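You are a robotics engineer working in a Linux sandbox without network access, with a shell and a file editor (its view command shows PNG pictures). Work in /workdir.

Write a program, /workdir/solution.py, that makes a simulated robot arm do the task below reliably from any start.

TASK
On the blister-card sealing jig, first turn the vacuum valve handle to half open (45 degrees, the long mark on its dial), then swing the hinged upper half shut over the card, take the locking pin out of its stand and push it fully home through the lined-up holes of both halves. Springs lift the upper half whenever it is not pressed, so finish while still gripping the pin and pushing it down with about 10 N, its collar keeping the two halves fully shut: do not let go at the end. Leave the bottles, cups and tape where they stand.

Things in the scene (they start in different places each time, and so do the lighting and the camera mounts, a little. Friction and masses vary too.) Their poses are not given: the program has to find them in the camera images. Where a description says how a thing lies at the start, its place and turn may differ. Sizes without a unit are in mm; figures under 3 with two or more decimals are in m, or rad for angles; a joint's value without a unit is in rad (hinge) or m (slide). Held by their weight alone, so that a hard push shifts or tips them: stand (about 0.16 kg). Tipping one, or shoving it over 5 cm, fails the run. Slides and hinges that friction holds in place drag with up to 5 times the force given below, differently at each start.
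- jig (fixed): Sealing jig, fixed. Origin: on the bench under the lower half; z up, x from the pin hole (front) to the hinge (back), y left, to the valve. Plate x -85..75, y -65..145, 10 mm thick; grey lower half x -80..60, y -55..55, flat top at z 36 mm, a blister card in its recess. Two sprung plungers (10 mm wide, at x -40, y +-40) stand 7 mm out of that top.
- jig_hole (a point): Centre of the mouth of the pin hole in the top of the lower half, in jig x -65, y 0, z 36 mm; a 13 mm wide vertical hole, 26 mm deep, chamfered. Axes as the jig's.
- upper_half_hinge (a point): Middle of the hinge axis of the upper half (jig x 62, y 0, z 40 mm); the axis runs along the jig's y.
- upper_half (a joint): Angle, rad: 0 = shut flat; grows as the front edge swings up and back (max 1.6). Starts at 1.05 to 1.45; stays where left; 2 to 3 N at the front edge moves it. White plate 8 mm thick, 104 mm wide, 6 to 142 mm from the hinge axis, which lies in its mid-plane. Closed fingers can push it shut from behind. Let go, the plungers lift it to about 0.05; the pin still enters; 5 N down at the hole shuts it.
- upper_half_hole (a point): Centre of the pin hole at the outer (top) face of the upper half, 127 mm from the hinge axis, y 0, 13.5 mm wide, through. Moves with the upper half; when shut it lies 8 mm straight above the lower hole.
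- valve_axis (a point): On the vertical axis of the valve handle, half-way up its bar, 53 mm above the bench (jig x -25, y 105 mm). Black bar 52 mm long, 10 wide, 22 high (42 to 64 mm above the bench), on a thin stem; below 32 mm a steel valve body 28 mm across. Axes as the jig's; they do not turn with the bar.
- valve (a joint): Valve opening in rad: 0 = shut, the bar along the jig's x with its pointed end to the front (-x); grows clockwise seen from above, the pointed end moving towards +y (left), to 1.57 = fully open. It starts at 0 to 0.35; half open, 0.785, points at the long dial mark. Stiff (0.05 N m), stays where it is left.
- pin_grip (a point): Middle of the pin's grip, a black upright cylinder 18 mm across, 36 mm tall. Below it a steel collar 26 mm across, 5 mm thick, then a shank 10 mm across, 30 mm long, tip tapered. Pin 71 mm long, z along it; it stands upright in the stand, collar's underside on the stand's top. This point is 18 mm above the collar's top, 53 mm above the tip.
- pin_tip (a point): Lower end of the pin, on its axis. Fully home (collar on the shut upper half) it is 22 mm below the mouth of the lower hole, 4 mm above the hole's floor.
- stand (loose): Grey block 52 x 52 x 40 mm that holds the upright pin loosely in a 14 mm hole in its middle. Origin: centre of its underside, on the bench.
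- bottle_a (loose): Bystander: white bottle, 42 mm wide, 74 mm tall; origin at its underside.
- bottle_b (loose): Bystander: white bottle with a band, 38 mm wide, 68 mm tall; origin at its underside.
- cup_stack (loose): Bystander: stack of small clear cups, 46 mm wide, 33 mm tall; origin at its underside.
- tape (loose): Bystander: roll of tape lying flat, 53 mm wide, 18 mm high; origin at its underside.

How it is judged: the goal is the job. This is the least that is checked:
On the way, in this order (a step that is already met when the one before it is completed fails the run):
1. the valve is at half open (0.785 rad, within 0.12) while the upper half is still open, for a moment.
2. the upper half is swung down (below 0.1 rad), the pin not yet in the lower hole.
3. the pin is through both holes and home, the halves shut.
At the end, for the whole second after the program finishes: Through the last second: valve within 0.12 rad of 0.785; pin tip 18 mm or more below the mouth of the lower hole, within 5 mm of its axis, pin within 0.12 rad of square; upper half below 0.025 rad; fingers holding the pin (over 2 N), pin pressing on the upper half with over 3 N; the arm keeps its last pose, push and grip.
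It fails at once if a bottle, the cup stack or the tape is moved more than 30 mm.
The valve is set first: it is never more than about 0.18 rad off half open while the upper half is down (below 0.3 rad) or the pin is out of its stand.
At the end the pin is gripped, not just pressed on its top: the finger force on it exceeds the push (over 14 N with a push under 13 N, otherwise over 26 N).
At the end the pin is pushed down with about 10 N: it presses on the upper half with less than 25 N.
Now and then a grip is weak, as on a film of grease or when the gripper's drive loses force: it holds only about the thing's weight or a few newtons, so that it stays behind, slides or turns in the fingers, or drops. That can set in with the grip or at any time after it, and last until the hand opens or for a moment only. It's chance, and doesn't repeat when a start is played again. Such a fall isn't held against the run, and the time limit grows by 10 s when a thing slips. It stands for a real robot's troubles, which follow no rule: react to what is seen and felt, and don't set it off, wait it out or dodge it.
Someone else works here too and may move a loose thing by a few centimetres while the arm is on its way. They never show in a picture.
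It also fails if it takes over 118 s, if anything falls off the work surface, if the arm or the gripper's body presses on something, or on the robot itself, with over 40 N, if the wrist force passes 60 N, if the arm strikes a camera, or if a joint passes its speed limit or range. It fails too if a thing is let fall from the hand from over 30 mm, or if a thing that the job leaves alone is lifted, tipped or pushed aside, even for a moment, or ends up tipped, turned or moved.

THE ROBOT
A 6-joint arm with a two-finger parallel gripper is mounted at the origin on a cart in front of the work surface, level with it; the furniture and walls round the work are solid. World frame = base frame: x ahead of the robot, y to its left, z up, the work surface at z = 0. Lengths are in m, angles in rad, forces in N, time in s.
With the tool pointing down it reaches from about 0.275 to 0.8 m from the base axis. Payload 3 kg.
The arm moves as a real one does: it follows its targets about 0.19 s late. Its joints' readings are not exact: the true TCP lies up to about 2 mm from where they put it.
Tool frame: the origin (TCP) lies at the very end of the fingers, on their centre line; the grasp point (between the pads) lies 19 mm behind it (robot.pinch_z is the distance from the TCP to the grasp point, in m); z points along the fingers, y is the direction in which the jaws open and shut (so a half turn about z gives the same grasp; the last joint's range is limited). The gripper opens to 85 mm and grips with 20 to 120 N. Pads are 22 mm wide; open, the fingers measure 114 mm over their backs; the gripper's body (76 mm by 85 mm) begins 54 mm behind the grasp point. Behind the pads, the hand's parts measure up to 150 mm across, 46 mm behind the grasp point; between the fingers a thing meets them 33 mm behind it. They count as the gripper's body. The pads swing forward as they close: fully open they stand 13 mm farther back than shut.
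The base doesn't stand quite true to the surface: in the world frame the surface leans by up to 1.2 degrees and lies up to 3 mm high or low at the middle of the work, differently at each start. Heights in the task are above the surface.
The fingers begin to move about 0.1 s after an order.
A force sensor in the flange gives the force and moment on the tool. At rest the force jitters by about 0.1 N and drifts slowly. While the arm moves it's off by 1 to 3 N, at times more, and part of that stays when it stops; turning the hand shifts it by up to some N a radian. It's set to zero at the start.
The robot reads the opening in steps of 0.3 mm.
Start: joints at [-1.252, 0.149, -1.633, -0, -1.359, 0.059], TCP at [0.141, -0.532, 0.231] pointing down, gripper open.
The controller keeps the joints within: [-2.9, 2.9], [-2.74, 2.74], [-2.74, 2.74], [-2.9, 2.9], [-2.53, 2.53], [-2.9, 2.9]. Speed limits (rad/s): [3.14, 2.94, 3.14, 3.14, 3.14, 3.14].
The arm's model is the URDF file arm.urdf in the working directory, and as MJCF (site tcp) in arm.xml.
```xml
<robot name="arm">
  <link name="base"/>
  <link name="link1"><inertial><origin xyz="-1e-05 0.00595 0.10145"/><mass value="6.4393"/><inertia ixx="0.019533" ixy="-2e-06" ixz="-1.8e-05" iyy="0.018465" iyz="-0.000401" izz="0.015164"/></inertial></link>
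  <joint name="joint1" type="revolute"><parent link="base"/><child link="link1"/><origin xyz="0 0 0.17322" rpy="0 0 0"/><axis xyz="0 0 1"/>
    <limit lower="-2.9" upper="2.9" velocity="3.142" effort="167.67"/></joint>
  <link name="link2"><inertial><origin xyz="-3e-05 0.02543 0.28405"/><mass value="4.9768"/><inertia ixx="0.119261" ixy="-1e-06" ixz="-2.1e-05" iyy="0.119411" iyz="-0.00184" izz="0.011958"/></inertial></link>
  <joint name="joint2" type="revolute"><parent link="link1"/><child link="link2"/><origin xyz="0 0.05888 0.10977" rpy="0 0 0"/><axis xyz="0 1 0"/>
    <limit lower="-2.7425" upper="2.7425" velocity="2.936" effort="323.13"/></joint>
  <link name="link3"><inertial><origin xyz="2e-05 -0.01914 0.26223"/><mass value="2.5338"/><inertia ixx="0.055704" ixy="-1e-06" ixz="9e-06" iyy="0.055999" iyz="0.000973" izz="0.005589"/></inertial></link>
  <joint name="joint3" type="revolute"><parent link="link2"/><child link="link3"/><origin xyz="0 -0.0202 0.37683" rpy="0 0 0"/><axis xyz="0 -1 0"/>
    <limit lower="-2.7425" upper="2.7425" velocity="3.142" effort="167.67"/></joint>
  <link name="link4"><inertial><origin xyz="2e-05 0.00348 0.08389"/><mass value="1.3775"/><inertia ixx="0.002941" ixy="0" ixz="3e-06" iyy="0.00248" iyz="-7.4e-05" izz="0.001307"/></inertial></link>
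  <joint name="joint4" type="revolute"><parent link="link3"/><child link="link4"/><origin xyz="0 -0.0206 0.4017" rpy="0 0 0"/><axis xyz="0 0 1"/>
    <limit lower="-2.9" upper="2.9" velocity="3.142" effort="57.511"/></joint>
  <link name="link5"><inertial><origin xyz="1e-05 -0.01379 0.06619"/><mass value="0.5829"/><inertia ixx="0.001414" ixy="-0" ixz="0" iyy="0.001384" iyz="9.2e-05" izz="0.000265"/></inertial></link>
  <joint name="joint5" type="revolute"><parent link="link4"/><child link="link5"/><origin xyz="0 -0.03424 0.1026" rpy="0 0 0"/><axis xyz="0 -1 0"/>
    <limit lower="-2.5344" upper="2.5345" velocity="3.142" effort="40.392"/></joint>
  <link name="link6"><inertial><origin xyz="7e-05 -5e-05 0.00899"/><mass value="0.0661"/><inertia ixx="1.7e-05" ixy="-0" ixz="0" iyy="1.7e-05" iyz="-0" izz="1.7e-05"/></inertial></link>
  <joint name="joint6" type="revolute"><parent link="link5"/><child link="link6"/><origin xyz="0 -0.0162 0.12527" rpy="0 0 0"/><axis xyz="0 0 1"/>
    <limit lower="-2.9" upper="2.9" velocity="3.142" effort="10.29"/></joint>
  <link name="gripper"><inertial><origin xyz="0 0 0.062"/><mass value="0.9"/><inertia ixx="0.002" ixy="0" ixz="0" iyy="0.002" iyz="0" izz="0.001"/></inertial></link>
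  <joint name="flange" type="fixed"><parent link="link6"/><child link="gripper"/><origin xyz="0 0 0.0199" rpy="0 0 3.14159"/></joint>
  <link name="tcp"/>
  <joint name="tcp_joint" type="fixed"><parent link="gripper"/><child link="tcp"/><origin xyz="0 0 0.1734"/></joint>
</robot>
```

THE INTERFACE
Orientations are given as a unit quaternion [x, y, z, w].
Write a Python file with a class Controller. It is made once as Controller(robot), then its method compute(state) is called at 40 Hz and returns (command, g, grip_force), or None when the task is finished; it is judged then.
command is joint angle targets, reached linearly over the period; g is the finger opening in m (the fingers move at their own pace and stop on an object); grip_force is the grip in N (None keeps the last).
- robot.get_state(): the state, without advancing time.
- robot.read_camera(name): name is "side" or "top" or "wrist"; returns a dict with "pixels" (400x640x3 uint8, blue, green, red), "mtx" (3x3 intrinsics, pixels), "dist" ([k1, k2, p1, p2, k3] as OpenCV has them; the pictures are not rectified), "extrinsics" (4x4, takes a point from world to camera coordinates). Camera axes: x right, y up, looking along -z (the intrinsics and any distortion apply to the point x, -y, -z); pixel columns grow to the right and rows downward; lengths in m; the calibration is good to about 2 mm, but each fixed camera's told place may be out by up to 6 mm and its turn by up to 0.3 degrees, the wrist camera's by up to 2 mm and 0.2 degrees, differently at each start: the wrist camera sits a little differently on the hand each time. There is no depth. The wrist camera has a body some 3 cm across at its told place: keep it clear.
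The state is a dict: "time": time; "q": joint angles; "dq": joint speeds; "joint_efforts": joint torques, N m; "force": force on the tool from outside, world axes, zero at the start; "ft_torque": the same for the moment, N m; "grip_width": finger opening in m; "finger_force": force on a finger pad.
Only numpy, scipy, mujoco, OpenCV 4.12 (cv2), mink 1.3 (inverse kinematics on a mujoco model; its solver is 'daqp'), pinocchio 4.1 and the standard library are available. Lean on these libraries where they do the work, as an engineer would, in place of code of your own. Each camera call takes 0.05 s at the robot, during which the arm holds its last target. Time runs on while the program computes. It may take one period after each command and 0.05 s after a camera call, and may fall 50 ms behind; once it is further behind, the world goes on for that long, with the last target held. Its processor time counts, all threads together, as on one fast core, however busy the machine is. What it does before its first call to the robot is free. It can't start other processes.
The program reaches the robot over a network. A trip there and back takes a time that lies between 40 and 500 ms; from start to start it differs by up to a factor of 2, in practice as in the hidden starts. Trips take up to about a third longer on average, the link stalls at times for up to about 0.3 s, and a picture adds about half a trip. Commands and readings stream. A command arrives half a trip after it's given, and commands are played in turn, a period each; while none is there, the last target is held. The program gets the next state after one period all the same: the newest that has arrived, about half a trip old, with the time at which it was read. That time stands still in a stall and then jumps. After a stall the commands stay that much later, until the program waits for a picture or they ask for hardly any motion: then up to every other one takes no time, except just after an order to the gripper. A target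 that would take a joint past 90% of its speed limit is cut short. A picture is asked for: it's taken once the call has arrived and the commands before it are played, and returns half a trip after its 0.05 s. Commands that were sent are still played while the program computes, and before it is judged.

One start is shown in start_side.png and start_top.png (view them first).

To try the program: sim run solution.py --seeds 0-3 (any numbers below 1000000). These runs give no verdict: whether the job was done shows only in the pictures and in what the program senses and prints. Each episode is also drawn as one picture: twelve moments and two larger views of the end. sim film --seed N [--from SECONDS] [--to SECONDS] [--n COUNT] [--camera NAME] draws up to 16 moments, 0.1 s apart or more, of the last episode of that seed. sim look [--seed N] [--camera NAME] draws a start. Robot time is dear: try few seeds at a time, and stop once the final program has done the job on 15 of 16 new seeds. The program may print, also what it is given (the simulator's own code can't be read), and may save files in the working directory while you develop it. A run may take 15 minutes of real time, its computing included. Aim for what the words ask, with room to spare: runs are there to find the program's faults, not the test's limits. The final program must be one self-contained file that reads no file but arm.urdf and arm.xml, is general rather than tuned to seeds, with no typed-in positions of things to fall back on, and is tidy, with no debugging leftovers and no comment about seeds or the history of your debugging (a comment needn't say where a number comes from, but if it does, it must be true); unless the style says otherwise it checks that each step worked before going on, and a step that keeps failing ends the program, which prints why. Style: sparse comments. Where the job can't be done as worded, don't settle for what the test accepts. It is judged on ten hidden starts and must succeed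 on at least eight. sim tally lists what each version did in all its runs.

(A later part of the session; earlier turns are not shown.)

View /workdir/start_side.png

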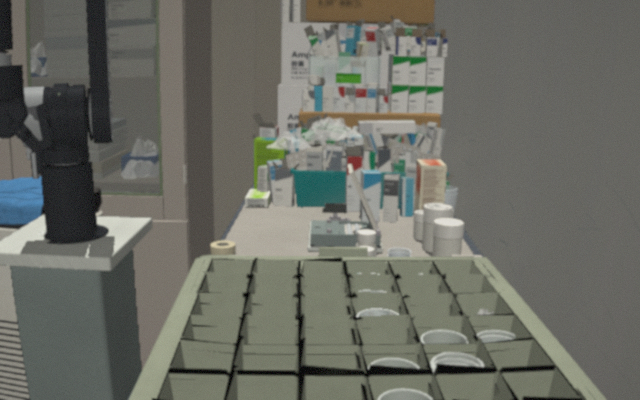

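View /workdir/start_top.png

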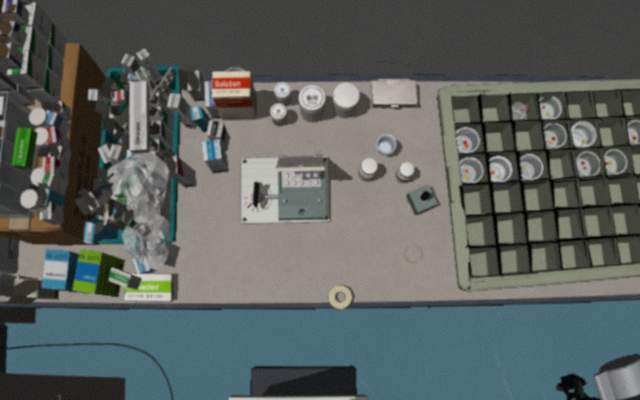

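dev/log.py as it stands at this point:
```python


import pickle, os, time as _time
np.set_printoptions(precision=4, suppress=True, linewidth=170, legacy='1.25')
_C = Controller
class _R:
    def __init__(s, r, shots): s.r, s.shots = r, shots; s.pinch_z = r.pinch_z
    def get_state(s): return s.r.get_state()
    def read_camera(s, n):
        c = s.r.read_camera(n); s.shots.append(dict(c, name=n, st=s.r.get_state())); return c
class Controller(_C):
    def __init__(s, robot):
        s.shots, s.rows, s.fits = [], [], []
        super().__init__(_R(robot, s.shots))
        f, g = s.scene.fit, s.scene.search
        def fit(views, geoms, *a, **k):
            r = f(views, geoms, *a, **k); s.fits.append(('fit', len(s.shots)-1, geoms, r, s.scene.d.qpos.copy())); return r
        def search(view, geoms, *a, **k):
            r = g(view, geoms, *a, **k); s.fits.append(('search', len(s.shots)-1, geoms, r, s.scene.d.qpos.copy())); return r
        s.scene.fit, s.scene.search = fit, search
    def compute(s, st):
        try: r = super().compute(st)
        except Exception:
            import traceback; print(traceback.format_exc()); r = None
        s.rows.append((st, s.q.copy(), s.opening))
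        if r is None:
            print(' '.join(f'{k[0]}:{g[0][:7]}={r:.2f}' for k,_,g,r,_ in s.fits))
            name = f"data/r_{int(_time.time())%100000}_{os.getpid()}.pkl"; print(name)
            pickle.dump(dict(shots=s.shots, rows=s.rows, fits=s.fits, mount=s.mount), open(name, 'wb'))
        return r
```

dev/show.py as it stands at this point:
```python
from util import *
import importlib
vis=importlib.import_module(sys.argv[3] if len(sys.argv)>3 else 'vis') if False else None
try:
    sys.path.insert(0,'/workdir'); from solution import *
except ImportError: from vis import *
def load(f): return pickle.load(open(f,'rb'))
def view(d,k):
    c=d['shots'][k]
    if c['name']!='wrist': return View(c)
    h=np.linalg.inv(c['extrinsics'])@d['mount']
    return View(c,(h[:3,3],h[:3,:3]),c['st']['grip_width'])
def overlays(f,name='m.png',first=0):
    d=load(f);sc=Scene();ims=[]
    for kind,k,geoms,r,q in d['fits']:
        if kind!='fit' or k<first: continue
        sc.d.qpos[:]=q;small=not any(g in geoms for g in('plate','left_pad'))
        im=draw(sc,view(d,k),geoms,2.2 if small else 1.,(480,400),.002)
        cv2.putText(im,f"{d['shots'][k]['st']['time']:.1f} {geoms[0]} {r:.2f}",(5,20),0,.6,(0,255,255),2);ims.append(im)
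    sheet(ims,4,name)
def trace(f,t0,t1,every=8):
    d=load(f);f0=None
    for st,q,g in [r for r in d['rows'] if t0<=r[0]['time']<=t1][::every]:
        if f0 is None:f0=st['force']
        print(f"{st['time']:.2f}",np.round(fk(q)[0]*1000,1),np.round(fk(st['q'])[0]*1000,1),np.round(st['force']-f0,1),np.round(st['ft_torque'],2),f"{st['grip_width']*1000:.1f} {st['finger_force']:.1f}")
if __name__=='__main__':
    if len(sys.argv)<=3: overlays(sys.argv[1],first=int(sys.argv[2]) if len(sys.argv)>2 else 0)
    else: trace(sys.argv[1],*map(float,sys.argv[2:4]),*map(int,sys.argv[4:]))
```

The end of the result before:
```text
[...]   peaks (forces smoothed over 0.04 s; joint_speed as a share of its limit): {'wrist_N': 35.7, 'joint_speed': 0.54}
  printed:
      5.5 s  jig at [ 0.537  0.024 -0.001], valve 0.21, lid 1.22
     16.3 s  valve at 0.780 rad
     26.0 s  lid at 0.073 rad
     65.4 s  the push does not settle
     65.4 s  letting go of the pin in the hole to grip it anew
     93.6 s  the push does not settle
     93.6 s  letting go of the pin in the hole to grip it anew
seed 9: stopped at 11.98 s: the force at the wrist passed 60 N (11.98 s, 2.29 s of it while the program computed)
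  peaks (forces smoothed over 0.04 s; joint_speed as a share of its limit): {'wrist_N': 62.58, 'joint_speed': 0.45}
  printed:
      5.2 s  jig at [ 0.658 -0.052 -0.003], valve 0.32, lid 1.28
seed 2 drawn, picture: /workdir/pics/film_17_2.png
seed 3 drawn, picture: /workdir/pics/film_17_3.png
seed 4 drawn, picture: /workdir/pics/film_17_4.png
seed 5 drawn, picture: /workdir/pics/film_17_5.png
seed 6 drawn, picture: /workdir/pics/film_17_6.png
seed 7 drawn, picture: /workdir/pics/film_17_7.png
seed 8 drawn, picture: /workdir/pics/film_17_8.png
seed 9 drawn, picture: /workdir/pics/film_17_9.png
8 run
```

```bash
cd /workdir; cat > dev/log.py <<'E'


import pickle, os, time as _time
np.set_printoptions(precision=4, suppress=True, linewidth=170, legacy='1.25')
_C = Controller
CUT = 200
class _R:
    def __init__(s, r, c): s.r, s.c, s.n = r, c, -1; s.pinch_z = r.pinch_z
    def get_state(s): return s.r.get_state()
    def read_camera(s, n):
        c = s.r.read_camera(n); s.n += 1; s.c.dump('shots', dict(c, name=n, st=s.r.get_state())); return c
class Controller(_C):
    def dump(s, k, v): pickle.dump((k, v), s.file); s.file.flush()
    def __init__(s, robot):
        name = f"data/r_{int(_time.time())%100000}_{os.getpid()}.pkl"; print(name); s.file = open(name, 'wb')
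        super().__init__(_R(robot, s))
        f, g = s.scene.fit, s.scene.search
        def fit(views, geoms, *a, **k):
            r = f(views, geoms, *a, **k); s.dump('fits', ('fit', s.robot.n, geoms, r, s.scene.d.qpos.copy())); s.dump('mount', s.mount); return r
        def search(view, geoms, *a, **k):
            r = g(view, geoms, *a, **k); s.dump('fits', ('search', s.robot.n, geoms, r, s.scene.d.qpos.copy())); return r
        s.scene.fit, s.scene.search = fit, search
    def compute(s, st):
        try: r = super().compute(st)
        except Exception:
            import traceback; print(traceback.format_exc()); r = None
        s.dump('rows', (st, s.q.copy(), s.opening))
        return None if st['time'] > CUT else r
E
python - <<'E'
s=open('dev/show.py').read()
s=s.replace("def load(f): return pickle.load(open(f,'rb'))","""def load(f):
    d=dict(shots=[],fits=[],rows=[]);h=open(f,'rb')
    while True:
        try: k,v=pickle.load(h)
        except Exception: return d
        if k=='mount': d[k]=v
        else: d[k].append(v)
def scores(f):
    d=load(f);print(' '.join(f"{k[0]}{n}:{g[0][:7]}={r:.2f}" for k,n,g,r,_ in d['fits'] if n>0))""")
open('dev/show.py','w').write(s)
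E
(cat solution.py dev/log.py; echo CUT=64) > dev/try.py; sim run dev/try.py --seeds 2,5
```

```text
seed 2: stopped at 12.09 s: the force at the wrist passed 60 N (12.09 s, 2.16 s of it while the program computed)
  peaks (forces smoothed over 0.04 s; joint_speed as a share of its limit): {'wrist_N': 60.08, 'joint_speed': 0.46}
  printed:
    data/r_19249_2034.pkl
      5.4 s  jig at [ 0.505  0.029 -0.002], valve 0.04, lid 1.34
seed 5: ran (65.58 s, 4.02 s of it while the program computed)
  peaks (forces smoothed over 0.04 s; joint_speed as a share of its limit): {'wrist_N': 34.49, 'joint_speed': 0.54}
  printed:
    data/r_19249_2035.pkl
      5.8 s  jig at [ 0.582  0.063 -0.001], valve 0.27, lid 1.42
     16.8 s  valve at 0.782 rad
     27.0 s  lid at 0.060 rad
seed 2 drawn, picture: /workdir/pics/film_19_2.png
seed 5 drawn, picture: /workdir/pics/film_19_5.png
2 run
```

```bash
cd /workdir; python dev/show.py data/r_19249_2034.pkl 9.5 13 4; echo; python dev/show.py data/r_19249_2035.pkl 9.8 16 8; echo;  python dev/show.py data/r_19249_2035.pkl 44 64 16; python dev/show.py data/r_19249_2035.pkl
```

View /workdir/m.png

View /workdir/pics/film_19_2.png

```text
9.52 [509.5 135.4  62.6] [509.5 135.3  77. ] [0. 0. 0.] [ 0.05  0.21 -0.01] 38.0 0.0
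9.62 [509.5 135.4  56.5] [509.7 135.5  75.1] [ 0.2  0.7 -0.1] [ 0.03  0.2  -0.02] 38.0 0.0
9.72 [509.5 135.4  51.6] [509.7 135.5  71.3] [1.5 0.3 0.6] [ 0.04  0.21 -0.01] 38.0 0.0
9.82 [509.5 135.4  48.6] [509.6 135.4  65.9] [ 0.1  0.2 -1.4] [ 0.05  0.2  -0.02] 38.0 0.0
9.92 [509.5 135.4  47.6] [509.5 135.4  59.9] [ 0.1 -0.4 -1. ] [ 0.06  0.2  -0.01] 38.0 0.0
10.02 [509.5 135.4  47.6] [509.3 135.3  54.4] [-0.2  1.  -0.2] [ 0.05  0.21 -0.02] 38.0 0.0
10.12 [509.5 135.4  47.6] [509.3 135.2  50.4] [ 1.2 -0.2 -1.7] [0.05 0.22 0.  ] 38.0 0.0
10.22 [509.5 135.4  47.6] [509.3 135.2  48.3] [ 0.7  0.4 -0.6] [ 0.05  0.2  -0.01] 38.0 0.0
10.32 [509.5 135.4  47.6] [509.5 135.3  47.8] [ 0.9  0.2 -1.2] [ 0.05  0.2  -0.01] 38.0 0.0
10.42 [509.5 135.4  47.6] [509.6 135.4  47.8] [ 0.4  0.5 -0.6] [ 0.05  0.21 -0.02] 38.0 0.0
10.52 [509.5 135.4  47.6] [509.6 135.4  47.8] [ 0.7  0.2 -1.1] [ 0.05  0.2  -0.01] 38.0 0.0
10.62 [509.5 135.4  47.6] [509.6 135.4  47.7] [ 0.5  0.1 -0.8] [ 0.05  0.22 -0.  ] 29.7 0.0
10.72 [509.5 135.4  47.6] [509.6 135.4  47.7] [ 0.8  0.5 -1.1] [ 0.05  0.21 -0.01] 14.7 0.0
10.82 [509.5 135.4  47.6] [509.6 135.4  47.8] [-3.5 -1.9  5.6] [-0.22  0.51 -0.05] 9.4 25.9
10.92 [509.5 135.4  47.6] [509.6 135.4  47.8] [-3.8 -2.2  5.8] [-0.2   0.52 -0.04] 9.4 25.9
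11.02 [509.5 135.4  47.6] [509.6 135.4  47.8] [-3.9 -2.   5.7] [-0.2   0.53 -0.05] 9.4 25.9
11.12 [509.5 135.4  47.6] [509.6 135.4  47.7] [-3.8 -1.9  5.7] [-0.2   0.53 -0.04] 9.4 25.9
11.22 [509.5 135.3  47.6] [509.6 135.4  47.8] [-3.8 -1.6  5.6] [-0.21  0.53 -0.04] 9.4 25.9
11.32 [509.5 135.3  47.6] [509.6 135.4  47.8] [-3.8 -2.2  6. ] [-0.21  0.54 -0.01] 9.4 25.9
11.42 [509.5 135.3  47.6] [509.6 135.4  47.8] [-5.9  0.3  4.9] [0.18 1.01 0.09] 9.4 25.9
11.52 [509.5 135.2  47.6] [509.7 135.3  47.7] [-14.7   5.4  19.2] [0.85 1.74 0.24] 9.4 28.3
11.62 [509.4 135.1  47.6] [509.8 135.2  47.6] [-26.4  14.2  31.9] [1.9  2.99 0.48] 9.4 30.6
11.72 [509.8 135.2  47.5] [509.8 135.1  47.5] [-28.3  21.6  45. ] [3.07 2.78 0.92] 9.4 32.5
11.82 [509.8 135.2  47.5] [509.8 135.   47.5] [-26.6  22.2  40.6] [3.2  2.8  0.94] 9.4 31.8
11.92 [509.8 135.2  47.5] [509.8 135.   47.5] [-29.8  23.3  43.9] [3.24 3.05 0.89] 9.4 32.3

9.81 [573.9 169.4  64.4] [571.4 168.3  75.8] [0. 0. 0.] [0.03 0.39 0.07] 38.0 0.0
10.02 [573.9 169.4  52.9] [573.1 168.9  75.5] [ 0.9 -1.3  0.3] [-0.07  0.33  0.04] 38.0 0.0
10.22 [573.9 169.4  48.6] [575.  169.8  68.8] [ 1.  -0.9  0.2] [-0.02  0.35  0.07] 38.0 0.0
10.41 [573.9 169.4  48.6] [576.2 170.7  58.4] [-0.2 -0.3  0. ] [-0.01  0.41  0.09] 38.0 0.0
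10.61 [573.9 169.4  48.6] [574.2 169.9  50. ] [ 0.2 -0.9 -0.5] [-0.03  0.38  0.07] 38.0 0.0
10.82 [573.9 169.4  48.6] [574.1 169.9  49. ] [ 0.3 -1.   0.6] [-0.02  0.35  0.07] 38.0 0.0
11.01 [573.9 169.4  48.6] [573.9 169.8  48.8] [ 0.6 -1.2  0.4] [-0.02  0.37  0.07] 38.0 0.0
11.21 [573.9 169.4  48.6] [573.9 169.8  48.8] [ 0.8 -1.2  0.5] [-0.03  0.35  0.07] 18.5 0.0
11.42 [573.9 169.4  48.6] [573.8 169.5  48.7] [-9.3 -5.3 13.1] [-1.01  1.38 -0.39] 9.4 26.4
11.62 [573.9 169.4  48.6] [573.8 169.5  48.7] [-9.3 -5.5 13.3] [-0.98  1.38 -0.39] 9.4 26.4
11.82 [573.8 169.4  48.6] [573.8 169.5  48.7] [-9.6 -5.9 12.9] [-0.99  1.39 -0.39] 9.4 26.4
12.02 [573.8 169.2  48.6] [573.8 169.5  48.7] [-9.4 -5.6 13.6] [-1.01  1.39 -0.34] 9.4 26.4
12.20 [573.7 169.   48.6] [573.8 169.4  48.6] [-11.9   3.   33.1] [-0.05  0.84  0.06] 9.4 29.3
12.42 [573.5 168.8  48.6] [573.7 169.3  48.6] [-10.1   2.7  29.9] [-0.06  0.79  0.07] 9.4 28.7
12.61 [573.3 168.6  48.6] [573.6 169.1  48.6] [-10.8   3.4  29.9] [-0.09  0.83  0.07] 9.4 28.7
12.81 [573.2 168.5  48.6] [573.5 168.9  48.6] [-10.3   3.9  30. ] [-0.11  0.85  0.03] 9.4 28.7
13.02 [573.  168.3  48.6] [573.3 168.7  48.6] [-10.1   3.7  29.3] [-0.18  0.88 -0.03] 9.4 28.7
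13.22 [573.  168.3  48.6] [573.2 168.5  48.6] [-9.6  4.6 29.3] [-0.14  0.94 -0.07] 9.4 28.7
13.42 [572.9 168.2  48.6] [573.  168.3  48.6] [-11.6   6.8  29.2] [ 0.17  1.36 -0.11] 9.4 28.8
13.62 [572.9 168.2  48.6] [573.  168.2  48.7] [-12.5   9.2  29.2] [ 0.51  1.62 -0.15] 9.4 28.9
13.82 [572.9 168.2  48.6] [572.9 168.1  48.7] [-12.7  10.1  28.9] [ 0.65  1.76 -0.17] 9.4 28.9
14.02 [572.9 168.2  48.6] [572.9 168.1  48.7] [-12.5   9.8  29.3] [ 0.69  1.75 -0.18] 9.4 28.9
14.21 [572.9 168.2  48.6] [572.9 168.1  48.7] [-12.7  10.   29.4] [ 0.7   1.74 -0.17] 9.4 28.8
14.42 [572.9 168.2  48.6] [572.9 168.1  48.7] [-12.6   9.7  29. ] [ 0.7   1.76 -0.16] 9.4 28.8
14.62 [572.9 168.2  48.6] [572.9 168.1  48.7] [-12.8   9.8  29. ] [ 0.7   1.75 -0.16] 9.4 28.8
14.82 [572.9 168.2  48.6] [572.9 168.1  48.7] [-12.8   9.9  28.8] [ 0.69  1.76 -0.17] 9.4 28.8
15.01 [572.9 168.2  48.6] [572.3 167.5  46.9] [1.3 0.5 0.6] [0.12 0.28 0.05] 29.0 0.0
15.22 [572.9 168.2  51.1] [571.4 167.5  46.6] [ 0.3  0.8 -0.2] [0.17 0.31 0.05] 38.0 0.0
15.41 [572.9 168.2  64.2] [572.5 168.4  47.9] [ 1.6  0.6 -0.8] [0.15 0.26 0.04] 38.0 0.0
15.62 [572.9 168.2  80.7] [572.  168.3  48.4] [ 1.5  1.8 -1.2] [0.2  0.27 0.06] 38.0 0.0
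15.82 [572.9 168.2  88.3] [571.  167.6  56.2] [ 1.8  0.2 -1.1] [0.15 0.29 0.04] 38.0 0.0

44.02 [518.3  71.1  78.2] [518.4  70.6  82.4] [0. 0. 0.] [-0.22  0.1   0.15] 16.8 48.7
44.42 [518.2  71.2  74.6] [518.3  71.   78.6] [ 0.  -0.8 -0.1] [-0.22  0.1   0.14] 16.8 48.7
44.83 [518.2  71.3  71. ] [518.2  71.   75. ] [ 0.7 -0.1 -0. ] [-0.21  0.07  0.12] 16.8 48.7
45.22 [518.2  71.3  67.4] [518.3  70.9  71.5] [-0.3  0.5  0.6] [-0.15  0.09  0.11] 16.8 48.7
45.62 [518.2  71.4  63.8] [518.3  70.9  67.8] [ 0.2  0.3 -0.1] [-0.21  0.09  0.14] 16.8 48.7
46.02 [518.2  71.4  62.7] [518.3  70.9  64.2] [ 0.1 -0.   0.4] [-0.22  0.12  0.15] 16.8 48.7
46.42 [518.2  71.4  61.9] [518.2  71.7  62.8] [ 0.2 -0.2  0.1] [-0.24  0.09  0.15] 16.8 48.7
46.83 [518.2  71.4  61.1] [518.1  71.7  62. ] [ 0.5 -0.2 -0.3] [-0.23  0.09  0.15] 16.8 48.7
47.23 [518.2  71.4  60.3] [518.1  71.7  61.2] [ 0.2  0.2 -0.3] [-0.21  0.1   0.14] 16.8 48.7
47.62 [518.2  71.4  59.5] [518.1  71.7  60.4] [0.2 0.9 0. ] [-0.15  0.08  0.12] 16.8 48.7
48.02 [518.2  71.4  58.7] [518.1  71.7  59.5] [-0.1  0.8 -0.2] [-0.15  0.1   0.12] 16.8 48.7
48.42 [518.2  71.4  57.9] [518.3  71.7  59.1] [-1.2  0.1  5.5] [-0.19  0.38  0.13] 16.8 49.2
48.83 [518.2  71.4  57.1] [518.5  71.4  58.1] [-0.5  0.7  5.8] [-0.07  0.14  0.15] 16.8 49.2
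49.23 [518.2  71.4  56.3] [518.4  71.4  57.3] [0.5 0.8 5.2] [-0.04  0.06  0.14] 16.8 49.2
49.62 [518.2  71.4  55.5] [518.5  71.4  56.7] [-1.5  0.5  5.1] [-0.11  0.28  0.18] 16.8 49.3
50.02 [518.2  71.4  54.7] [518.4  71.4  55.7] [-0.3  0.6  7.3] [0.   0.13 0.19] 16.8 49.4
50.42 [518.2  71.4  54.1] [518.3  71.4  55. ] [-0.5  1.7  7.8] [0.14 0.17 0.16] 16.8 49.4
50.83 [518.2  71.4  53.7] [518.4  71.4  54.8] [-2.1  1.8 13.2] [0.15 0.46 0.14] 16.8 50.1
51.23 [518.2  71.4  53.3] [518.4  71.4  54.7] [-2.9  2.2 16.8] [0.18 0.65 0.15] 16.8 50.5
51.62 [518.2  71.4  52.9] [518.4  71.4  54.5] [-4.1  2.7 20.2] [0.21 0.83 0.15] 16.8 50.9
52.02 [518.1  71.4  52.5] [518.4  71.4  54.4] [-5.1  2.9 23.7] [0.23 1.04 0.15] 16.8 51.3
52.42 [518.1  71.4  53. ] [518.4  71.4  54.4] [-6.8  2.2 27.4] [0.24 1.24 0.17] 16.8 51.6
52.83 [518.   71.4  53.6] [518.4  71.4  54.4] [-6.9  2.3 27. ] [0.24 1.23 0.17] 16.8 51.6
53.23 [517.9  71.4  54.2] [518.4  71.4  54.4] [-6.4  1.8 27.3] [0.24 1.23 0.17] 16.8 51.6
53.62 [517.9  71.4  54.8] [518.4  71.4  54.4] [-6.6  2.3 27.3] [0.25 1.24 0.17] 16.8 51.6
54.02 [517.8  71.4  55.5] [518.4  71.4  54.4] [-6.6  2.2 27.8] [0.24 1.24 0.17] 16.8 51.6
54.42 [517.7  71.4  56.1] [518.4  71.4  54.4] [-6.1  2.3 27.6] [0.26 1.25 0.17] 16.8 51.6
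54.82 [517.6  71.4  56.7] [518.4  71.4  54.4] [-6.6  2.1 27.5] [0.26 1.24 0.18] 16.8 51.6
55.23 [517.6  71.4  57.3] [518.4  71.4  54.4] [-6.5  2.3 27.5] [0.25 1.24 0.17] 16.8 51.6
55.62 [517.5  71.4  57.9] [518.4  71.4  54.4] [-6.8  2.3 27. ] [0.25 1.24 0.17] 16.8 51.6
56.02 [517.5  71.4  58.5] [518.3  71.4  54.4] [-4.6  2.9 25.5] [0.29 0.78 0.17] 16.8 51.5
56.42 [517.4  71.4  59.1] [518.3  71.4  54.4] [-2.4  2.7 24.4] [0.35 0.35 0.17] 16.8 51.4
56.82 [517.4  71.4  59.3] [518.3  71.4  54.5] [-1.9  2.1 15. ] [0.24 0.3  0.18] 16.8 50.6
57.23 [517.4  71.4  59.4] [518.2  71.4  54.6] [ 0.3  2.5 14.5] [ 0.31 -0.06  0.18] 16.8 50.4
57.62 [517.4  71.4  59.6] [518.2  71.4  54.6] [ 0.2  2.9 14.5] [ 0.32 -0.08  0.17] 16.8 50.4
58.02 [517.4  71.4  59.7] [518.2  71.4  54.6] [ 0.   3.  14.4] [ 0.31 -0.07  0.18] 16.8 50.4
58.42 [517.4  71.4  59.7] [518.   71.3  54.8] [1.4 0.2 6.9] [-0.22 -0.21  0.13] 16.8 49.6
58.83 [517.4  71.4  59.6] [518.   71.3  54.8] [ 1.1 -0.   7.1] [-0.22 -0.21  0.13] 16.8 49.6
59.23 [517.4  71.4  59.5] [518.   71.3  54.8] [1.4 0.4 6.9] [-0.22 -0.2   0.14] 16.8 49.6
59.62 [517.4  71.4  59.3] [518.   71.3  54.8] [1.3 0.2 6.8] [-0.22 -0.21  0.13] 16.8 49.6
60.02 [517.4  71.4  59.2] [518.   71.3  54.8] [1.3 0.4 7.1] [-0.22 -0.2   0.14] 16.8 49.6
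60.42 [517.4  71.4  59.1] [518.   71.3  54.8] [1.2 0.6 7. ] [-0.21 -0.2   0.14] 16.8 49.6
60.83 [517.4  71.4  59. ] [518.   71.3  54.8] [1.1 0.3 6.8] [-0.22 -0.21  0.14] 16.8 49.6
61.22 [517.4  71.4  58.9] [518.   71.3  54.8] [1.4 0.5 7.2] [-0.21 -0.19  0.15] 16.8 49.6
61.62 [517.4  71.4  58.8] [518.   71.3  54.8] [1.3 0.5 6.8] [-0.22 -0.2   0.14] 16.8 49.6
62.02 [517.4  71.4  58.7] [518.   71.3  54.8] [1.1 0.2 6.9] [-0.21 -0.2   0.14] 16.8 49.6
62.42 [517.4  71.4  58.6] [518.   71.3  54.8] [1.2 0.4 7.2] [-0.22 -0.2   0.13] 16.8 49.6
62.83 [517.4  71.4  58.5] [518.   71.3  54.8] [1.1 0.7 6.8] [-0.22 -0.2   0.14] 16.8 49.6
63.22 [517.4  71.4  58.3] [518.   71.3  54.8] [1.1 1.1 7. ] [-0.21 -0.2   0.15] 16.8 49.6
63.62 [517.4  71.4  58.2] [518.   71.3  54.8] [1.1 0.3 6.9] [-0.22 -0.2   0.14] 16.8 49.6
```

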